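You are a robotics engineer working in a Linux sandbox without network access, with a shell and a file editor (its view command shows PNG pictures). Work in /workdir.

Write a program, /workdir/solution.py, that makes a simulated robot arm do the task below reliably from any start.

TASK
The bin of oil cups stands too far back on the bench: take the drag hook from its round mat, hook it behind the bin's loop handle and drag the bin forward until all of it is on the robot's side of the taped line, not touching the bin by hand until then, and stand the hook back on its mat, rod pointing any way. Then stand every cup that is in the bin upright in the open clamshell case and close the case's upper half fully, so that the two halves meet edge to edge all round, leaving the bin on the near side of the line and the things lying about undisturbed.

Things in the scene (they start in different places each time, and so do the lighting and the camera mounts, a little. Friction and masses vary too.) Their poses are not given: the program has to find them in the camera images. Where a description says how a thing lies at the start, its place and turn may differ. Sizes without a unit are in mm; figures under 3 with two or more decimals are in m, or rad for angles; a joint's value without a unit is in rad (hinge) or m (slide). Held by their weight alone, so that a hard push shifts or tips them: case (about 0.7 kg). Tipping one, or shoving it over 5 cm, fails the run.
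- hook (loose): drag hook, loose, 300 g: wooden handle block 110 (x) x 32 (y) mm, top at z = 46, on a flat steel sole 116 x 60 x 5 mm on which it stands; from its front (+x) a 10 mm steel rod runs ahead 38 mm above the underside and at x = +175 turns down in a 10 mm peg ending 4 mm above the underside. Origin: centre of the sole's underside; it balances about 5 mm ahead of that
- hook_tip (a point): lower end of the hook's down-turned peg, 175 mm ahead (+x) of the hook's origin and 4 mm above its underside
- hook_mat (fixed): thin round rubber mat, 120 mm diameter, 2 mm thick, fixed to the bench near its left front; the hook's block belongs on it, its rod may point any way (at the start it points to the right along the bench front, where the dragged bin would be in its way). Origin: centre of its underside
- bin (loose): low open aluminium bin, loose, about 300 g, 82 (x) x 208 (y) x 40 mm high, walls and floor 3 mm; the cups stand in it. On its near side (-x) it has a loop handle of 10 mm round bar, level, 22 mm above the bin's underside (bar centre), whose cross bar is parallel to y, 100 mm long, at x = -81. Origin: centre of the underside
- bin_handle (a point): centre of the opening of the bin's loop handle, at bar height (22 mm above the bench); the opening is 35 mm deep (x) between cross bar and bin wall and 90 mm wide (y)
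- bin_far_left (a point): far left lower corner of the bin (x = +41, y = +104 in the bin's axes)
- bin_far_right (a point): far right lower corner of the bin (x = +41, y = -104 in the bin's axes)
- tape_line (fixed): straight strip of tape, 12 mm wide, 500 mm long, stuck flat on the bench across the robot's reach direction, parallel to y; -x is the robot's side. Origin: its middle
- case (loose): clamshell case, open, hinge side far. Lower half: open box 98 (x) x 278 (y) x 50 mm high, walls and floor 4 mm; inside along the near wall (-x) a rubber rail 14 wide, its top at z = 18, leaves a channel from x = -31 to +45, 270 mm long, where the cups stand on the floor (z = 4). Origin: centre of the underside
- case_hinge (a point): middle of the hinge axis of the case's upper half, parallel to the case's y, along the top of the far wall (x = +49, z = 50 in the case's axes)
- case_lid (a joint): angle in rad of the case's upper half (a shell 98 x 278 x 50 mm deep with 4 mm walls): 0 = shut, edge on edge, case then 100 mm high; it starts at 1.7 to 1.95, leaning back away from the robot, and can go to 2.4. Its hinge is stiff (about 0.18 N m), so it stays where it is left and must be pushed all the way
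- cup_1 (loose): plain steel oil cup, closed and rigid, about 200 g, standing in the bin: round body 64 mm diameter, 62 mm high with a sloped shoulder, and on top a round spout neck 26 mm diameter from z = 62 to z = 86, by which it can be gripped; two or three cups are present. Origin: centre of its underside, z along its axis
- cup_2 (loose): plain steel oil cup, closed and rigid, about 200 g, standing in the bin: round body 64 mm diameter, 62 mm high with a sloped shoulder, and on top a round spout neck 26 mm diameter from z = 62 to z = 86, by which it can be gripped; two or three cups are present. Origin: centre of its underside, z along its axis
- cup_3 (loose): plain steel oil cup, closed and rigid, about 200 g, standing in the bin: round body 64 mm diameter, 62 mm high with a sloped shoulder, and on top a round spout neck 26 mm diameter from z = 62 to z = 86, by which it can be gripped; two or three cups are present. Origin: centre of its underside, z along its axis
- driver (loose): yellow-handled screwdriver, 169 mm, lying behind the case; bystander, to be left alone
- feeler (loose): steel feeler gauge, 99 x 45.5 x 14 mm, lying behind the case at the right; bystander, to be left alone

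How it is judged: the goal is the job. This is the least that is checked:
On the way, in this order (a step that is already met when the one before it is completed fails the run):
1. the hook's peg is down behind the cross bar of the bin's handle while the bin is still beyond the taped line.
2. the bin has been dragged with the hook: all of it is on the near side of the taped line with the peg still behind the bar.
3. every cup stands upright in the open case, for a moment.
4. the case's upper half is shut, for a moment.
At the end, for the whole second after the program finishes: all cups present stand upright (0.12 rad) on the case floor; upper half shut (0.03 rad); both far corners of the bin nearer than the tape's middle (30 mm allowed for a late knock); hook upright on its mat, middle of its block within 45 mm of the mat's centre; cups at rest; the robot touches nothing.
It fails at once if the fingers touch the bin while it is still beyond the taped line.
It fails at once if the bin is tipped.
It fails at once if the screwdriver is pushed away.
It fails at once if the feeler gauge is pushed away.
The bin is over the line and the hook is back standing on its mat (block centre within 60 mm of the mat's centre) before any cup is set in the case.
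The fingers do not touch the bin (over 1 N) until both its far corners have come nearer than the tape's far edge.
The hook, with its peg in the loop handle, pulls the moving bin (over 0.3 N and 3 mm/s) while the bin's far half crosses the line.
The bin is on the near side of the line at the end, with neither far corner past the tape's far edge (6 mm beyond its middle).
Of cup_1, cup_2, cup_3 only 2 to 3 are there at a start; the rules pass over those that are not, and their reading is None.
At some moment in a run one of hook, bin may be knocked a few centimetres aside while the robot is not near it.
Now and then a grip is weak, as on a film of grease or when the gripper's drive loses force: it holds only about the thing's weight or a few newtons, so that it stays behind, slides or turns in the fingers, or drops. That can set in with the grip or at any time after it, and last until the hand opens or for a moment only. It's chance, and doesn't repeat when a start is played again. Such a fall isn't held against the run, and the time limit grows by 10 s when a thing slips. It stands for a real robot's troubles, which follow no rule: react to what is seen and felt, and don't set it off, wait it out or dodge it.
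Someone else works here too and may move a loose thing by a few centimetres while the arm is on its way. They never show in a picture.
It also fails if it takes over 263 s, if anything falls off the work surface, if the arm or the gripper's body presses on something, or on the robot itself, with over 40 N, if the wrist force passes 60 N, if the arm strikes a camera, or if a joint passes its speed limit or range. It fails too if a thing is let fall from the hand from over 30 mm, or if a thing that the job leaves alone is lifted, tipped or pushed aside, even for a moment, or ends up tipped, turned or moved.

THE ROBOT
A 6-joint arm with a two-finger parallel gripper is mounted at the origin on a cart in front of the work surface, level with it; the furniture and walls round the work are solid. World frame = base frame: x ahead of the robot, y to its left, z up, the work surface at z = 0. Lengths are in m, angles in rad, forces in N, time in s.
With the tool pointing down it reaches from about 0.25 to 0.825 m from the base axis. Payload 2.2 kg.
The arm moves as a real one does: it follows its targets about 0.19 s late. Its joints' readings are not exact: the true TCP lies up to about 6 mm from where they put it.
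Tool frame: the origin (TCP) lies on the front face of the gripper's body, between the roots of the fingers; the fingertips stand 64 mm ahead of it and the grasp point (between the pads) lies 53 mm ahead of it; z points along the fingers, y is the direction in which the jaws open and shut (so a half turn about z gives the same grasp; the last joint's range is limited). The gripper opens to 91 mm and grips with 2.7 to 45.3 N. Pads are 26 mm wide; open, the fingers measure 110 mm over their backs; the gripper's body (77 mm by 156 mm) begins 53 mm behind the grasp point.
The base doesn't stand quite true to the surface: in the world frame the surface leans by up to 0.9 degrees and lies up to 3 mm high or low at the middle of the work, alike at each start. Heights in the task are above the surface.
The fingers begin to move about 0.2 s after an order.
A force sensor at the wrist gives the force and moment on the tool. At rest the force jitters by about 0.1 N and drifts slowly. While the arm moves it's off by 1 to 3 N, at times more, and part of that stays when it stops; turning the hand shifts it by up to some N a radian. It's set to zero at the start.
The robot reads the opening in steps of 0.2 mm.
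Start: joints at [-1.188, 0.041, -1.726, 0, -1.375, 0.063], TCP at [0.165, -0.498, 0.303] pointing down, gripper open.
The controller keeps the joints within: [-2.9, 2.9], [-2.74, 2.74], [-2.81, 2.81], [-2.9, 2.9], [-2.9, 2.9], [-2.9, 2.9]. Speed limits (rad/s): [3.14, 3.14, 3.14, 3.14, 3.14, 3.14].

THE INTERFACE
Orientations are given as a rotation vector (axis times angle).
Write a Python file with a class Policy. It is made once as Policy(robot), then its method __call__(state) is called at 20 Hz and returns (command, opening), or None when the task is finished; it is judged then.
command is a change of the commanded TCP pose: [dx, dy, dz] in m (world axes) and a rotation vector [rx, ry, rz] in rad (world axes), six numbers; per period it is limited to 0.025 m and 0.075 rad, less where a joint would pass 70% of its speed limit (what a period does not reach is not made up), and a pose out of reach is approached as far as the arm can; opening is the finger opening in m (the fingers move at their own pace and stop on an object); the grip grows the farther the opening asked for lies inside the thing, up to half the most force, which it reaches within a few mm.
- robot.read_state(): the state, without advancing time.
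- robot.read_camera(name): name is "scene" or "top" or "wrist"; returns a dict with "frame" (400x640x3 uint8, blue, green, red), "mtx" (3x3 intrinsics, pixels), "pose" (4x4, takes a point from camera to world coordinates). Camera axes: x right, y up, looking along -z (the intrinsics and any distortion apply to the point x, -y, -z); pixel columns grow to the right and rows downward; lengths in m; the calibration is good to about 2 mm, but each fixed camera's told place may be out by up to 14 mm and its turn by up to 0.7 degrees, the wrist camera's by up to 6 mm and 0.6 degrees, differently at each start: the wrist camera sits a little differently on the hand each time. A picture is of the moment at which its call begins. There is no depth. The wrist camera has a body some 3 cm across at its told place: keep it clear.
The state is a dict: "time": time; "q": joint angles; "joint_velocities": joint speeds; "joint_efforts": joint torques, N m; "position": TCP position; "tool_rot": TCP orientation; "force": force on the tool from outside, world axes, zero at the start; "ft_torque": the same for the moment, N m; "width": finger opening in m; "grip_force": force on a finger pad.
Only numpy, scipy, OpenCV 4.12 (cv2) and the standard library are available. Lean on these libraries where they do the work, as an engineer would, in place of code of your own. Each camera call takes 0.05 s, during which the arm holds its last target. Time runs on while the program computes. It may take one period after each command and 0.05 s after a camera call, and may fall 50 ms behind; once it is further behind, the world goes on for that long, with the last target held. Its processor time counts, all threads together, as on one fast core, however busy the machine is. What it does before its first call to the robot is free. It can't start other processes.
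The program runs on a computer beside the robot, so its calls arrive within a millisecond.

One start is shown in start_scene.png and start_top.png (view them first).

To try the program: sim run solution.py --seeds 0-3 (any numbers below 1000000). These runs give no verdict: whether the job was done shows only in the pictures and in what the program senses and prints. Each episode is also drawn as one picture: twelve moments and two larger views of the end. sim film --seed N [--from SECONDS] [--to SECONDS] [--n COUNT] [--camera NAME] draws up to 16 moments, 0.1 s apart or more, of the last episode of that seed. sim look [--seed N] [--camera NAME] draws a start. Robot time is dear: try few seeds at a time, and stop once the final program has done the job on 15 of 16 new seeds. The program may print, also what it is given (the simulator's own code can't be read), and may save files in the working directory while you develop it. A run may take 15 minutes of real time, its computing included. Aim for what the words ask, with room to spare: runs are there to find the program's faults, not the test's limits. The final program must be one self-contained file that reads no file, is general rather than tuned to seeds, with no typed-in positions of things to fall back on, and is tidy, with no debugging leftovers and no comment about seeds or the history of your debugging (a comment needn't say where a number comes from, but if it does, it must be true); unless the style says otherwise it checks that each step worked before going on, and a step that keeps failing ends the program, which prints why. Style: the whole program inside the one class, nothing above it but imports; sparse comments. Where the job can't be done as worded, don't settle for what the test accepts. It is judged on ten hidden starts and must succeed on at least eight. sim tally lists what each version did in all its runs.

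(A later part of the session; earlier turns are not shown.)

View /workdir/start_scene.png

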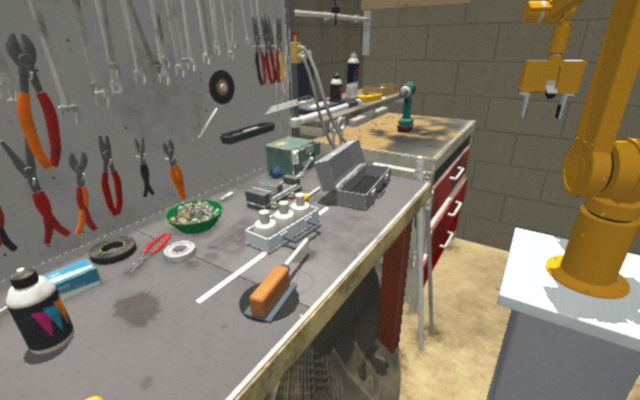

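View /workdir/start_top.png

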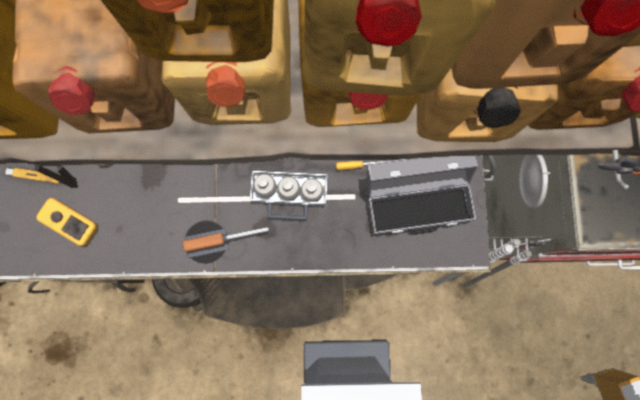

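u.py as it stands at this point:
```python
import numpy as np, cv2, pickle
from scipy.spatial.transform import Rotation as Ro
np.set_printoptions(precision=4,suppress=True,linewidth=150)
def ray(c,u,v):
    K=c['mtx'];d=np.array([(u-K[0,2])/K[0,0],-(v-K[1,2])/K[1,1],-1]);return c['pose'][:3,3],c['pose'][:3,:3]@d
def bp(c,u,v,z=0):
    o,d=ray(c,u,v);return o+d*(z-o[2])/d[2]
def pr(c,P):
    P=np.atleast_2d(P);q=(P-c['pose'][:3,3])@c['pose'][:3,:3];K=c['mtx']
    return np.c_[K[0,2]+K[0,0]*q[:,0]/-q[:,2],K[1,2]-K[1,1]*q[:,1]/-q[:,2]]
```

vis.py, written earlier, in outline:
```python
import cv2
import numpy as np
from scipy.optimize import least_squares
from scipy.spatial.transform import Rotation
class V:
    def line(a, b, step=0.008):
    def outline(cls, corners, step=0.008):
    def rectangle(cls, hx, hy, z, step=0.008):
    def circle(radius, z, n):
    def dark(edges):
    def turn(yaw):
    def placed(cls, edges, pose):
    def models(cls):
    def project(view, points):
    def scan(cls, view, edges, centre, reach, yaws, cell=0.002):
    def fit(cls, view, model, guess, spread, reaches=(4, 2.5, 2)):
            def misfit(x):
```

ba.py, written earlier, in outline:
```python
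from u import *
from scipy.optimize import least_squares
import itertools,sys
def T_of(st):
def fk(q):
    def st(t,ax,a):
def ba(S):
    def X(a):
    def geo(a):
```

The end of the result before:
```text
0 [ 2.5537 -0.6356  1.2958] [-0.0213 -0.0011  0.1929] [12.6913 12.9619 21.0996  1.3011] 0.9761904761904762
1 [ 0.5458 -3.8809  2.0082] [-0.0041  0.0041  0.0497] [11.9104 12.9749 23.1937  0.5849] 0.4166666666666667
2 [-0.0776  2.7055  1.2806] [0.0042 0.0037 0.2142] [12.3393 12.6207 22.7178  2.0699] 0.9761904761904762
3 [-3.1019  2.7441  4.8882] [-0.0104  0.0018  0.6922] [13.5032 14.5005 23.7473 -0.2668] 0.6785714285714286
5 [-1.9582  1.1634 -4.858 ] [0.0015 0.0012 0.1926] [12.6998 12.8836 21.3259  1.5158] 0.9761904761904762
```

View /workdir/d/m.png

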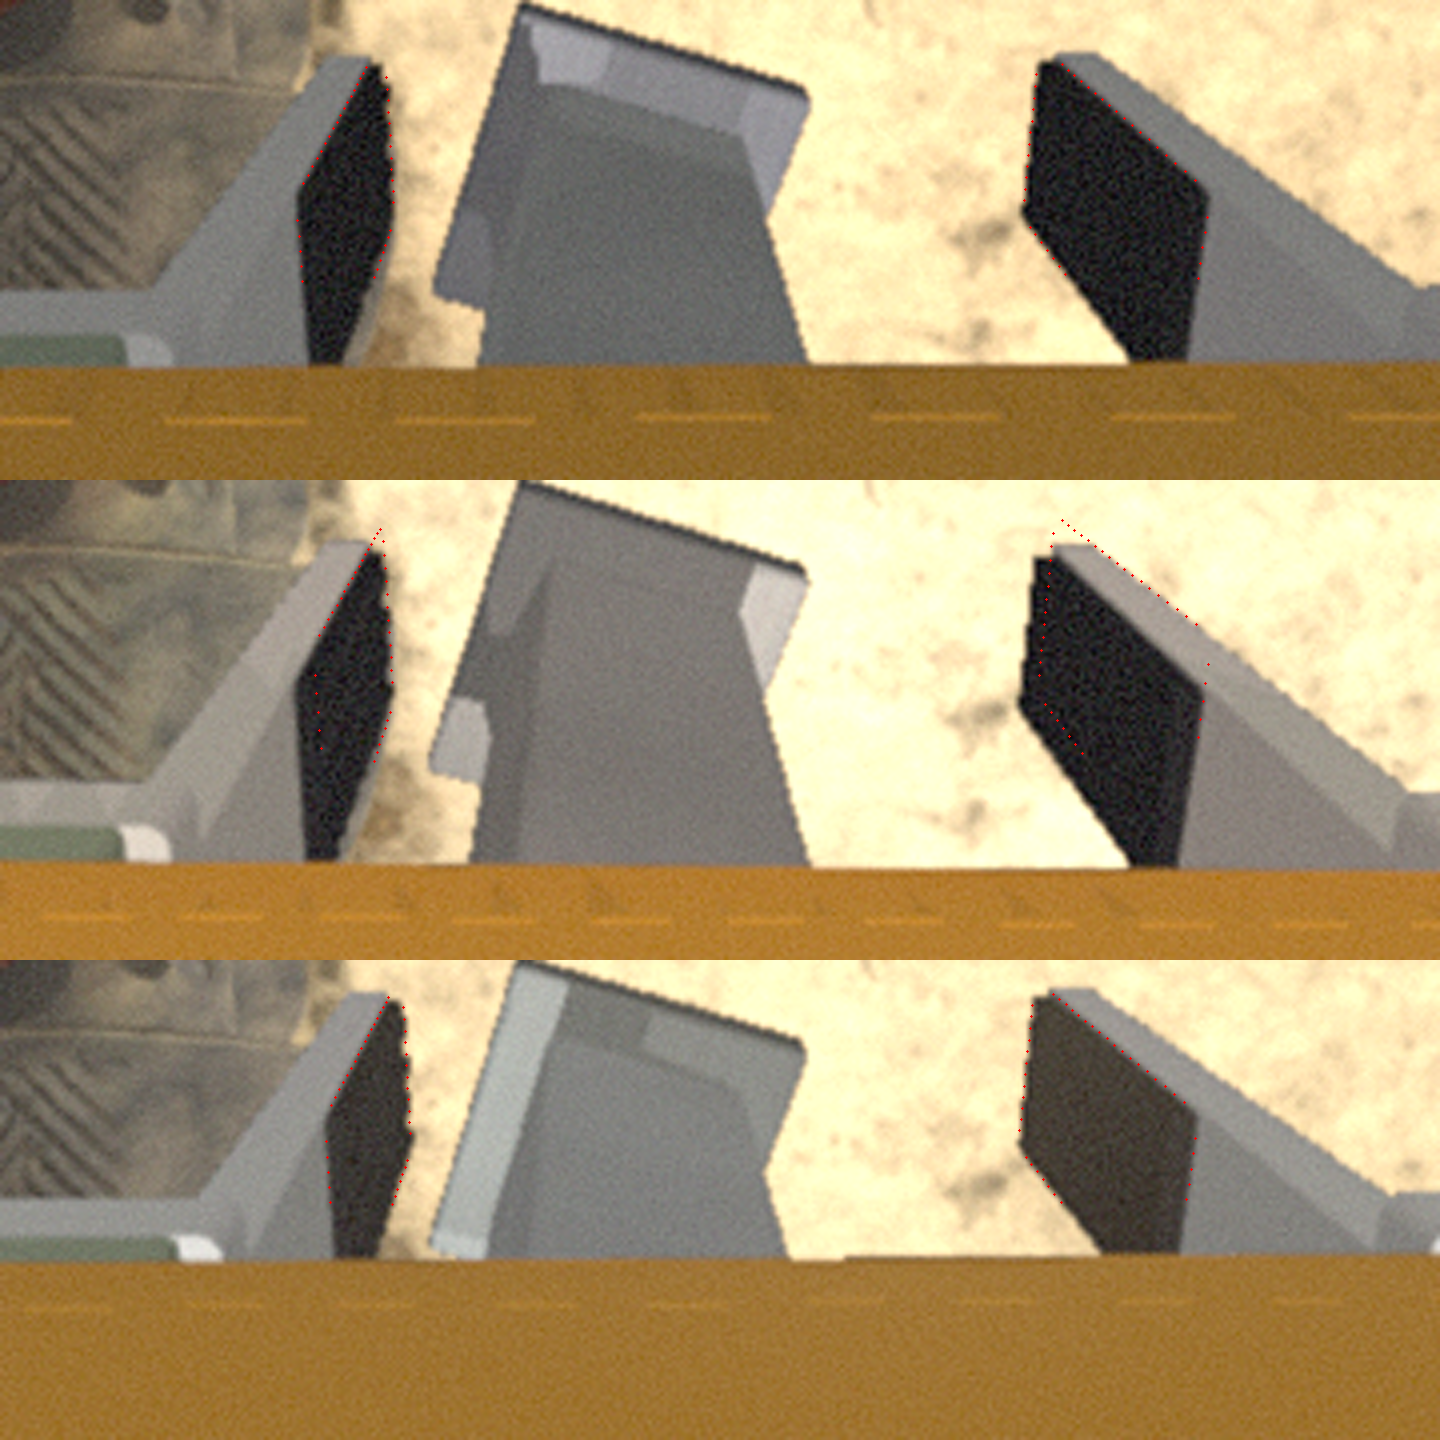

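```bash
cd /workdir; cat > t2.py <<'E'
from u import *
from vis import V
from ba import T_of
import time,itertools
def pads(w):
    E=[]
    for s in(1,-1):
        y=s*w/2;yb=s*(w/2+.0015);a=.0128;L=V.line
        e=np.vstack([L((.011,y,.064),(-.011,y,.064),.002),L((-a,y,.062),(-a,y,.048),.002),L((.002,yb,.0215),(.011,yb,.0215),.002),L((a,yb,.024),(a,yb,.062),.002)])
        E.append(e if s<0 else V.dark(e))
    return np.vstack(E)
def calib(s):
    v=V.prep(s['wrist'],1);v['pose']=X=np.linalg.inv(T_of(s['st']))@v['pose'];v['limit']=(637,308);eye=v['pose'][:3,3];e=pads(.0914)
    def model(x):
        R=V.turn(x[3]);return np.c_[(e[:,:3]-eye-x[:3])@R+eye,e[:,3:]@R]
    x,sup=max((V.fit(v,model,[a,b,0,0],[.005]*3+[.007],(8,5,3,2)) for a in(-.004,0,.004) for b in (-.004,0,.004)),key=lambda r:r[1])
    print('cal',x*1000,sup);X=X.copy();X[:3,3]+=x[:3];X[:3,:3]=V.turn(x[3])@X[:3,:3];return X
M=V.models()
def find(v,n,c,reach,yaws,cell,dz):
    t=time.time();P,s=V.scan(v,M[n],np.array(c,float),reach,yaws,cell);p=P[s.argmax()]
    far=np.linalg.norm(P[:,:2]-p[:2],axis=1)>.02
    x,sup=V.fit(v,lambda x:V.placed(M[n],x),p,[.01,.01,dz,.1]);print(f'  {n:5s}',x,f'score {s.max():.2f} next {s[far].max():.2f} sup {sup:.2f} t {time.time()-t:.2f}')
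    draw(v);return x
def draw(v):
    at,tg,ok=v['dbg']
    im=v.setdefault('im',cv2.resize(v['frame'],None,fx=2,fy=2,interpolation=cv2.INTER_CUBIC))
    for p in at: cv2.circle(im,tuple(((p+.5)*2).astype(int)),1,(0,0,255),-1)
    for p in tg[ok]: cv2.circle(im,tuple(((p+.5)*2).astype(int)),1,(0,255,0),-1)
out=[]
for k in range(4):
    S,L=pickle.load(open(f'd/v{k}.pkl','rb'));X=calib(S[0])
    t=V.prep(S[0]['top'],0);Y=np.arange(-.3,.31,.04);p={}
    p['bin']=find(t,'bin',[.6,0,0],(.25,.6),Y,.003,1e-5);p['case']=find(t,'case',[.6,0,0],(.25,.6),Y,.003,1e-5)
    p['hook']=find(t,'hook',[.6,0,0],(.25,.6),np.arange(-2,-1.1,.04),.003,1e-5);p['mat']=find(t,'mat',p['hook'][:3],(.08,.08),[0],.003,1e-5)
    p['tape']=find(t,'tape',p['bin'][:3]-[.04,0,0],(.07,.2),np.arange(-.04,.041,.01),.003,1e-5)
    W=[]
    for s in S[1:]:
        v=V.prep(s['wrist'],1);v['pose']=T_of(s['st'])@X;W.append(v)
    for i,n in((0,'case'),(1,'bin'),(2,'hook'),(3,'hook'),(2,'mat'),(3,'mat'),(1,'tape')):
        x=find(W[i],n,p[n][:3],(.05,.05),p[n][3]+np.arange(-.15,.16,.03),.002,.005 if n in('case','bin','hook') else 1e-4)
        if n=='bin':
            P,s=V.scan(W[1],M['cup'],x[:3]+[0,0,.003],(.04,.12),[0],.002)
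            for _ in range(4):
                c=P[s.argmax()];sc=s.max();s[np.linalg.norm(P[:,:2]-c[:2],axis=1)<.05]=-1
                y,sup=V.fit(W[1],lambda y:np.vstack([V.circle(.013,.086,24),V.circle(y[2],y[3],40)])+[y[0],y[1],c[2],0,0,0],[*c[:2],.026,.052],[.01,.01,.003,.005]);print('    cup',y,f'{sc:.2f} {sup:.2f}');
                if sc>.25:draw(W[1])
    out.append(np.hstack([t['im'][200:700,250:1050],W[0]['im'][:500,100:1100]]));out.append(np.hstack([W[1]['im'][:500,250:1050],W[3]['im'][100:600,100:1100]]))
cv2.imwrite('d/m.png',np.vstack(out[2:6]))
E
python3 t2.py
```

View /workdir/d/m.png

```text
cal [ 2.6449 -0.8026  1.171   1.4356] 0.975609756097561
  bin   [ 0.6914  0.2128  0.     -0.0797] score 0.22 next 0.20 sup 0.46 t 0.28
  case  [ 0.5637 -0.1738 -0.     -0.1253] score 0.52 next 0.35 sup 0.92 t 0.21
  hook  [ 0.551   0.3822 -0.     -1.8239] score 0.78 next 0.59 sup 1.00 t 0.25
  mat   [ 0.5565  0.3729 -0.      0.    ] score 0.57 next 0.33 sup 0.77 t 0.01
  tape  [ 0.6663  0.3538  0.     -0.0505] score 0.47 next 0.45 sup 0.41 t 0.04
  case  [ 0.5624 -0.1695 -0.0028 -0.1017] score 0.66 next 0.51 sup 0.89 t 0.04
  bin   [ 0.6846  0.2214  0.0011 -0.0619] score 0.33 next 0.24 sup 0.68 t 0.04
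    cup [0.6841 0.2787 0.0259 0.0427] 0.35 0.25
    cup [0.6836 0.2221 0.0262 0.0518] 0.34 0.56
    cup [0.7107 0.1459 0.0246 0.0539] 0.33 0.22
    cup [0.651  0.3403 0.0252 0.0555] 0.33 0.25
  hook  [ 0.5377  0.3847  0.0032 -1.7929] score 0.67 next 0.46 sup 0.71 t 0.03
  hook  [ 0.5406  0.3867  0.0037 -1.7983] score 0.80 next 0.60 sup 0.78 t 0.03
  mat   [0.5451 0.3774 0.     0.03  ] score 0.57 next 0.31 sup 0.65 t 0.03
  mat   [ 0.5477  0.3785  0.     -0.1203] score 0.63 next 0.27 sup 0.72 t 0.03
  tape  [0.6573 0.3078 0.     0.0161] score 0.37 next 0.36 sup 0.48 t 0.04
cal [ 3.7728 -0.0841 -0.633  -4.0547] 0.975609756097561
  bin   [ 0.7083  0.1441  0.     -0.0284] score 0.28 next 0.22 sup 0.48 t 0.26
  case  [ 0.5512 -0.1264  0.     -0.1007] score 0.56 next 0.38 sup 0.93 t 0.20
  hook  [ 0.5724  0.3846 -0.     -1.4977] score 0.80 next 0.63 sup 0.99 t 0.22
  mat   [0.5683 0.3846 0.     0.0001] score 0.51 next 0.19 sup 0.68 t 0.02
  tape  [ 0.6672  0.2611  0.     -0.0096] score 0.60 next 0.57 sup 0.65 t 0.04
  case  [ 0.544  -0.1275 -0.003  -0.0884] score 0.62 next 0.48 sup 0.96 t 0.03
  bin   [ 0.6982  0.1458 -0.0004 -0.0147] score 0.40 next 0.27 sup 0.80 t 0.03
    cup [0.6956 0.2101 0.0264 0.0509] 0.65 0.83
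    cup [0.7014 0.1451 0.0262 0.0511] 0.64 0.84
    cup [0.7078 0.0847 0.0262 0.0517] 0.24 0.20
    cup [0.7013 0.0302 0.0255 0.054 ] 0.19 0.17
  hook  [ 0.5562  0.3814 -0.0021 -1.4783] score 0.84 next 0.65 sup 0.86 t 0.03
  hook  [ 0.557   0.3956 -0.0135 -1.4834] score 0.77 next 0.57 sup 0.89 t 0.04
  mat   [0.5547 0.3834 0.     0.1203] score 0.49 next 0.19 sup 0.67 t 0.03
  mat   [ 0.5547  0.3867  0.     -0.0302] score 0.51 next 0.14 sup 0.55 t 0.03
  tape  [ 0.6536  0.2631  0.     -0.0069] score 0.45 next 0.43 sup 0.50 t 0.03
cal [-0.4747  2.7604  1.3729  2.8932] 0.9878048780487805
  bin   [0.6095 0.2828 0.     0.019 ] score 0.22 next 0.22 sup 0.31 t 0.27
  case  [ 0.589  -0.1047 -0.     -0.0611] score 0.58 next 0.42 sup 0.90 t 0.22
  hook  [ 0.5797  0.3197 -0.     -1.6056] score 0.82 next 0.65 sup 0.90 t 0.24
  mat   [ 0.5792  0.3188 -0.      0.0002] score 0.50 next 0.29 sup 0.68 t 0.02
  tape  [0.5784 0.1958 0.     0.0183] score 0.36 next 0.36 sup 0.32 t 0.03
  case  [ 0.5866 -0.1019 -0.0024 -0.0518] score 0.61 next 0.50 sup 0.83 t 0.03
  bin   [ 0.6209  0.2767 -0.0032  0.0157] score 0.18 next 0.16 sup 0.31 t 0.04
    cup [0.5966 0.3186 0.0257 0.0522] 0.33 0.27
    cup [0.5979 0.2127 0.026  0.053 ] 0.27 0.23
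    cup [0.6488 0.3407 0.026  0.0613] 0.21 0.28
    cup [0.653  0.2551 0.025  0.0531] 0.18 0.23
  hook  [ 0.5727  0.3196 -0.0096 -1.5878] score 0.80 next 0.61 sup 0.91 t 0.04
  hook  [ 0.5772  0.3264 -0.0142 -1.5929] score 0.76 next 0.65 sup 0.72 t 0.03
  mat   [0.5757 0.3249 0.     0.0006] score 0.58 next 0.23 sup 0.73 t 0.03
  mat   [ 0.5773  0.3275  0.     -0.15  ] score 0.50 next 0.24 sup 0.67 t 0.03
  tape  [ 0.5449  0.1457 -0.     -0.0693] score 0.32 next 0.31 sup 0.31 t 0.03
cal [ 0.8145  2.5956  1.3043 -5.9827] 0.9512195121951219
  bin   [0.6946 0.1157 0.     0.0631] score 0.27 next 0.19 sup 0.64 t 0.29
  case  [ 0.5103 -0.1911 -0.      0.0623] score 0.56 next 0.37 sup 0.84 t 0.25
  hook  [ 0.5713  0.3279 -0.     -1.7577] score 0.78 next 0.61 sup 0.99 t 0.25
  mat   [ 0.576   0.3196 -0.      0.    ] score 0.62 next 0.24 sup 0.77 t 0.01
  tape  [ 0.6512  0.2447  0.     -0.0083] score 0.64 next 0.63 sup 0.70 t 0.04
  case  [ 0.515  -0.1823 -0.0032  0.0813] score 0.55 next 0.46 sup 0.83 t 0.04
  bin   [ 0.6955  0.1284 -0.0006  0.0783] score 0.37 next 0.26 sup 0.65 t 0.04
    cup [0.6979 0.0619 0.0262 0.0528] 0.68 0.83
    cup [0.6898 0.194  0.0264 0.0481] 0.45 0.80
    cup [0.6625 0.1276 0.0262 0.0574] 0.32 0.27
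    cup [0.7232 0.1332 0.025  0.0531] 0.25 0.22
  hook  [ 0.5657  0.3373 -0.0091 -1.7384] score 0.77 next 0.57 sup 0.81 t 0.04
  hook  [ 0.5682  0.3403 -0.0101 -1.7405] score 0.73 next 0.56 sup 0.80 t 0.04
  mat   [ 0.5737  0.3306  0.     -0.1501] score 0.53 next 0.25 sup 0.72 t 0.03
  mat   [0.5739 0.3335 0.     0.0299] score 0.58 next 0.21 sup 0.73 t 0.03
  tape  [ 0.6554  0.2627 -0.      0.0459] score 0.44 next 0.43 sup 0.24 t 0.04
```

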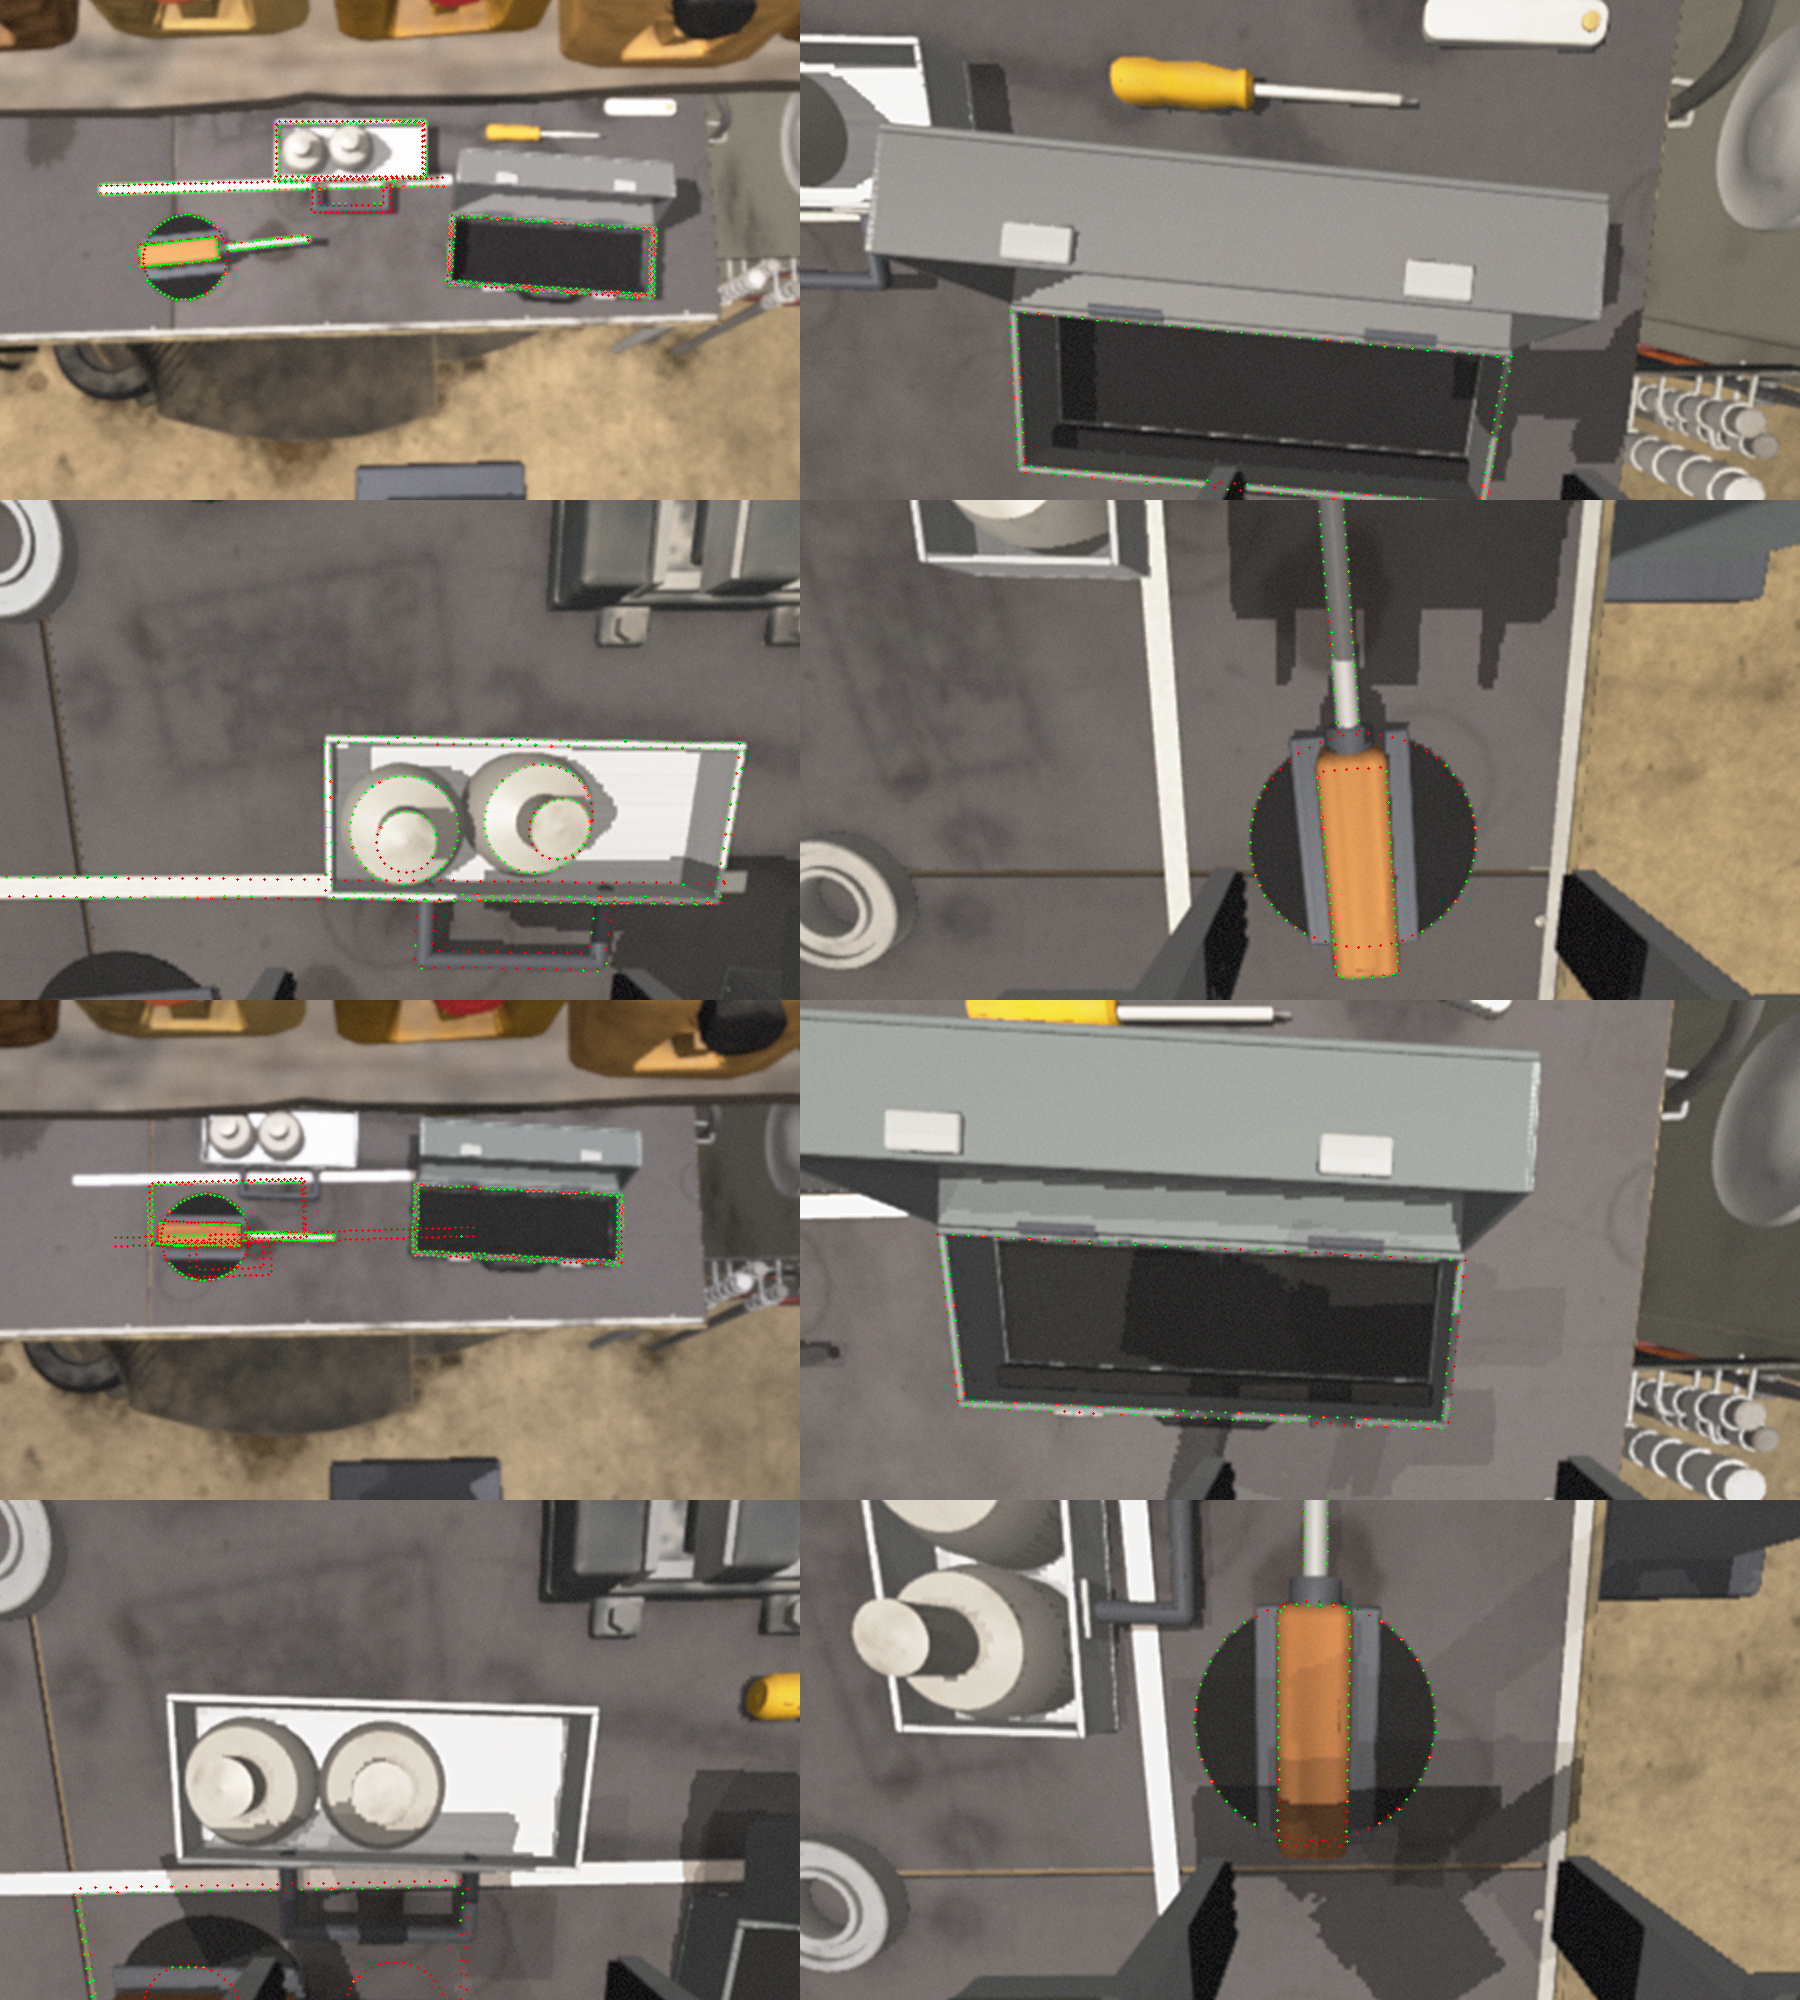

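```bash
cd /workdir; cat > probe0.py <<'E'
import pickle, os
class Policy:
    def __init__(s, robot): s.r=robot
    def __call__(s, st):
        D={'st':st}
        for n in ('scene','top','wrist'): D[n]=s.r.read_camera(n)
        k=len([f for f in os.listdir('/workdir/d') if f.startswith('p')])
        pickle.dump(D,open(f'/workdir/d/p{k}.pkl','wb'))
E
for s in $(seq 1 19); do sim run probe0.py --seeds $s >/dev/null; done
cat > t3.py <<'E'
from u import *
from vis import V
import time
M=V.models()
L=V.line
handle=np.vstack([V.outline([(-.047,-.055,.022),(-.086,-.055,.022),(-.086,.055,.022),(-.047,.055,.022)],.005),V.outline([(-.047,.045,.022),(-.076,.045,.022),(-.076,-.045,.022),(-.047,-.045,.022)],.005)])
M['bin']=np.vstack([V.rectangle(.041,.104,.04,.006),handle])
M['cup']=np.vstack([V.circle(.026,.051,40),V.circle(.013,.086,12)])
def find(v,n,c,reach,yaws,cell,dz,show=1):
    t=time.time();P,s=V.scan(v,M[n],np.array(c,float),reach,yaws,cell);p=P[s.argmax()]
    far=np.linalg.norm(P[:,:2]-p[:2],axis=1)>.03
    x,sup=V.fit(v,lambda x:V.placed(M[n],x),p,[.01,.01,dz,.1],(2,2));print(f'{n}',x[[0,1,3]].round(3),f'{s.max():.2f}/{s[far].max():.2f} s{sup:.2f}',end=' | ')
    draw(v);return x
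def draw(v):
    at,tg,ok=v['dbg']
    im=v.setdefault('im',cv2.resize(v['frame'],None,fx=3,fy=3,interpolation=cv2.INTER_CUBIC))
    for p in at: cv2.circle(im,tuple(((p+.5)*3).astype(int)),1,(0,0,255),-1)
out=[]
for k in range(20):
    D=pickle.load(open(f'd/p{k}.pkl','rb'));t=V.prep(D['top'],0);Y=np.arange(-.2,.21,.04);p={};print(k,end=' ')
    p['bin']=find(t,'bin',[.6,0,0],(.25,.6),Y,.003,1e-5);p['case']=find(t,'case',[.6,0,0],(.25,.6),Y,.003,1e-5)
    p['hook']=find(t,'hook',[.6,0,0],(.25,.6),np.arange(-2,-1.1,.04),.003,1e-5);p['mat']=find(t,'mat',p['hook'][:3],(.08,.08),[0],.003,1e-5)
    p['tape']=find(t,'tape',p['bin'][:3]-[.04,0,0],(.05,.2),np.arange(-.04,.041,.01),.003,1e-5);print()
    P,s=V.scan(t,M['cup'],p['bin'][:3]+[0,0,.003],(.012,.08),[0],.002);o=[]
    for _ in range(3):
        c=P[s.argmax()];o.append((round(c[1]-p['bin'][1],3),round(float(s.max()),2)));s[np.linalg.norm(P[:,:2]-c[:2],axis=1)<.055]=-1
    print('    cups',np.array(o).ravel(),'binleft-mat',round(p['mat'][1]-p['bin'][1]-.104,3),'case-binright',round(p['bin'][1]-.104-p['case'][1]-.139,3))
    u,v=(V.project(t,p['bin'][None,:3])[0]*3).astype(int);out.append(t['im'][v-110:v+190,u-240:u+160])
cv2.imwrite('d/m.png',np.vstack([np.hstack(out[i:i+5]) for i in range(0,20,5)]))
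E
python3 t3.py
```

View /workdir/d/m.png

```text
0 bin [ 0.688  0.211 -0.021] 0.48/0.37 s0.57 | case [ 0.564 -0.174 -0.126] 0.53/0.35 s0.92 | hook [ 0.551  0.382 -1.824] 0.78/0.55 s1.00 | mat [0.557 0.373 0.   ] 0.57/0.32 s0.77 | tape [ 0.666  0.355 -0.05 ] 0.47/0.46 s0.42 | 
    cups [ 0.002  0.37  -0.062  0.36   0.07   0.25 ] binleft-mat 0.058 case-binright 0.142
1 bin [ 0.658  0.159 -0.024] 0.40/0.37 s0.47 | case [ 0.59  -0.129  0.107] 0.59/0.38 s0.77 | hook [ 0.559  0.406 -1.668] 0.82/0.57 s1.00 | mat [0.552 0.409 0.   ] 0.54/0.25 s0.75 | tape [ 0.638  0.3   -0.032] 0.54/0.52 s0.44 | 
    cups [ 0.064  0.59  -0.068  0.56  -0.002  0.55 ] binleft-mat 0.146 case-binright 0.045
2 bin [ 0.698  0.135 -0.026] 0.48/0.45 s0.45 | case [ 0.551 -0.126 -0.101] 0.52/0.36 s0.92 | hook [ 0.572  0.385 -1.498] 0.80/0.57 s1.00 | mat [0.568 0.385 0.   ] 0.51/0.18 s0.68 | tape [ 0.667  0.267 -0.01 ] 0.58/0.57 s0.64 | 
    cups [ 0.076  0.56   0.01   0.48  -0.074  0.35 ] binleft-mat 0.146 case-binright 0.018
3 bin [ 0.681  0.147 -0.001] 0.48/0.42 s0.47 | case [ 0.577 -0.199  0.021] 0.51/0.33 s0.88 | hook [ 0.543  0.386 -1.774] 0.77/0.60 s0.87 | mat [0.541 0.38  0.   ] 0.63/0.27 s0.82 | tape [0.651 0.24  0.001] 0.67/0.63 s0.60 | 
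    cups [ 0.066  0.5   -0.068  0.48   0.     0.48 ] binleft-mat 0.129 case-binright 0.104
4 bin [0.689 0.177 0.01 ] 0.53/0.35 s0.66 | case [ 0.583 -0.098 -0.11 ] 0.50/0.37 s0.73 | hook [ 0.548  0.35  -1.724] 0.80/0.57 s1.00 | mat [0.538 0.342 0.15 ] 0.62/0.21 s0.77 | tape [ 0.641  0.27  -0.009] 0.72/0.68 s0.90 | 
    cups [ 0.066  0.51  -0.064  0.51   0.     0.48 ] binleft-mat 0.061 case-binright 0.032
5 bin [ 0.697  0.108 -0.003] 0.56/0.47 s0.78 | case [ 0.566 -0.147 -0.061] 0.47/0.36 s0.79 | hook [ 0.565  0.354 -1.477] 0.80/0.59 s0.98 | mat [ 0.556  0.344 -0.161] 0.65/0.29 s0.78 | tape [ 0.65   0.252 -0.012] 0.73/0.69 s0.99 | 
    cups [-0.002  0.52   0.066  0.45  -0.08   0.32 ] binleft-mat 0.133 case-binright 0.012
6 bin [0.684 0.22  0.028] 0.43/0.37 s0.37 | case [ 0.609 -0.194 -0.023] 0.58/0.36 s0.94 | hook [ 0.549  0.347 -1.816] 0.81/0.58 s1.00 | mat [0.539 0.34  0.   ] 0.58/0.25 s0.78 | tape [0.654 0.244 0.007] 0.76/0.72 s0.85 | 
    cups [ 0.068  0.62   0.     0.56  -0.066  0.54 ] binleft-mat 0.016 case-binright 0.171
7 bin [ 0.692  0.33  -0.033] 0.44/0.43 s0.32 | case [ 0.589 -0.105 -0.061] 0.53/0.38 s0.90 | hook [ 0.58   0.32  -1.605] 0.82/0.66 s0.90 | mat [0.579 0.319 0.   ] 0.50/0.30 s0.73 | tape [0.661 0.255 0.003] 0.80/0.78 s0.98 | 
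    cups [-0.034  0.28   0.064  0.11  -0.08  -1.   ] binleft-mat -0.116 case-binright 0.192
8 bin [0.695 0.116 0.065] 0.40/0.39 s0.70 | case [ 0.51  -0.191  0.063] 0.51/0.36 s0.84 | hook [ 0.571  0.328 -1.758] 0.78/0.55 s0.99 | mat [ 0.576  0.319 -0.   ] 0.62/0.25 s0.75 | tape [ 0.651  0.245 -0.008] 0.64/0.61 s0.69 | 
    cups [ 0.068  0.51  -0.066  0.45   0.01   0.21 ] binleft-mat 0.1 case-binright 0.064
9 bin [ 0.536 -0.14   0.062] 0.44/0.42 s0.52 | case [ 0.549 -0.174  0.062] 0.61/0.45 s0.85 | hook [ 0.59   0.409 -1.568] 0.80/0.60 s0.99 | mat [0.583 0.398 0.   ] 0.65/0.29 s0.83 | tape [ 0.464  0.061 -0.007] 0.78/0.78 s0.63 | 
    cups [ 0.062  0.14  -0.03   0.13  -0.08  -0.03 ] binleft-mat 0.434 case-binright -0.209
10 bin [ 0.71   0.134 -0.055] 0.55/0.38 s0.70 | case [ 0.538 -0.209 -0.089] 0.53/0.38 s0.78 | hook [ 0.58   0.384 -1.974] 0.79/0.60 s1.00 | mat [ 0.574  0.379 -0.   ] 0.61/0.34 s0.72 | tape [ 0.647  0.257 -0.006] 0.79/0.75 s1.00 | 
    cups [-0.068  0.49   0.064  0.42  -0.002  0.37 ] binleft-mat 0.14 case-binright 0.1
11 bin [0.671 0.131 0.001] 0.45/0.42 s0.45 | case [ 0.554 -0.205 -0.111] 0.56/0.36 s0.87 | hook [ 0.545  0.416 -1.422] 0.81/0.57 s0.98 | mat [0.547 0.423 0.   ] 0.47/0.31 s0.73 | tape [0.641 0.245 0.004] 0.78/0.74 s0.74 | 
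    cups [ 0.066  0.54   0.008  0.39  -0.08   0.21 ] binleft-mat 0.187 case-binright 0.093
12 bin [0.711 0.201 0.009] 0.69/0.47 s0.60 | case [ 0.535 -0.031 -0.085] 0.54/0.37 s0.85 | hook [ 0.565  0.455 -1.255] 0.81/0.61 s0.99 | mat [0.568 0.459 0.   ] 0.58/0.25 s0.73 | tape [ 0.65   0.267 -0.02 ] 0.70/0.66 s0.64 | 
    cups [ 0.     0.5    0.068  0.5   -0.08   0.26 ] binleft-mat 0.154 case-binright -0.011
13 bin [ 0.688  0.21  -0.04 ] 0.51/0.38 s0.48 | case [ 0.633 -0.075 -0.063] 0.51/0.34 s0.91 | hook [ 0.559  0.462 -1.533] 0.79/0.55 s0.96 | mat [0.561 0.454 0.   ] 0.61/0.22 s0.82 | tape [ 0.671  0.363 -0.048] 0.50/0.47 s0.50 | 
    cups [ 0.072  0.43  -0.06   0.43   0.014  0.24 ] binleft-mat 0.14 case-binright 0.042
14 bin [0.696 0.232 0.002] 0.48/0.37 s0.65 | case [ 0.526 -0.093  0.094] 0.56/0.36 s0.80 | hook [ 0.553  0.347 -2.038] 0.74/0.60 s0.99 | mat [ 0.549  0.351 -0.   ] 0.59/0.28 s0.75 | tape [0.648 0.274 0.007] 0.66/0.63 s0.67 | 
    cups [ 0.066  0.47  -0.004  0.41  -0.08   0.23 ] binleft-mat 0.015 case-binright 0.082
15 bin [ 0.678  0.185 -0.034] 0.48/0.34 s0.52 | case [ 0.589 -0.142 -0.107] 0.57/0.36 s0.93 | hook [ 0.546  0.393 -1.569] 0.78/0.59 s1.00 | mat [0.535 0.403 0.   ] 0.46/0.20 s0.73 | tape [ 0.647  0.254 -0.004] 0.66/0.62 s0.79 | 
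    cups [ 0.062  0.55  -0.004  0.5   -0.062  0.21 ] binleft-mat 0.113 case-binright 0.085
16 bin [0.671 0.131 0.03 ] 0.48/0.40 s0.53 | case [ 0.527 -0.187 -0.037] 0.59/0.47 s0.94 | hook [ 0.535  0.369 -1.471] 0.82/0.61 s1.00 | mat [ 0.53   0.358 -0.   ] 0.65/0.20 s0.82 | tape [ 0.637  0.239 -0.009] 0.62/0.60 s0.74 | 
    cups [ 0.064  0.55   0.     0.54  -0.08   0.26 ] binleft-mat 0.123 case-binright 0.075
17 bin [ 0.664  0.21  -0.01 ] 0.45/0.37 s0.52 | case [ 0.596 -0.119 -0.036] 0.51/0.39 s0.75 | hook [ 0.562  0.434 -1.937] 0.80/0.57 s1.00 | mat [0.549 0.431 0.   ] 0.60/0.31 s0.80 | tape [ 0.638  0.264 -0.005] 0.63/0.61 s0.74 | 
    cups [ 0.066  0.6   -0.066  0.52   0.006  0.27 ] binleft-mat 0.116 case-binright 0.087
18 bin [ 0.71   0.221 -0.056] 0.47/0.39 s0.72 | case [ 0.56  -0.149 -0.103] 0.48/0.34 s0.78 | hook [ 0.587  0.38  -1.565] 0.80/0.60 s0.97 | mat [ 0.578  0.37  -0.   ] 0.63/0.33 s0.80 | tape [ 0.657  0.263 -0.005] 0.80/0.75 s1.00 | 
    cups [ 0.066  0.6    0.     0.45  -0.08   0.29 ] binleft-mat 0.045 case-binright 0.127
19 bin [ 0.692  0.244 -0.067] 0.43/0.40 s0.60 | case [ 0.59  -0.141 -0.101] 0.49/0.34 s0.84 | hook [ 0.576  0.432 -1.96 ] 0.80/0.56 s0.96 | mat [0.572 0.428 0.   ] 0.61/0.30 s0.82 | tape [0.664 0.268 0.003] 0.63/0.58 s0.61 | 
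    cups [ 0.066  0.54   0.     0.44  -0.08   0.27 ] binleft-mat 0.08 case-binright 0.142
```

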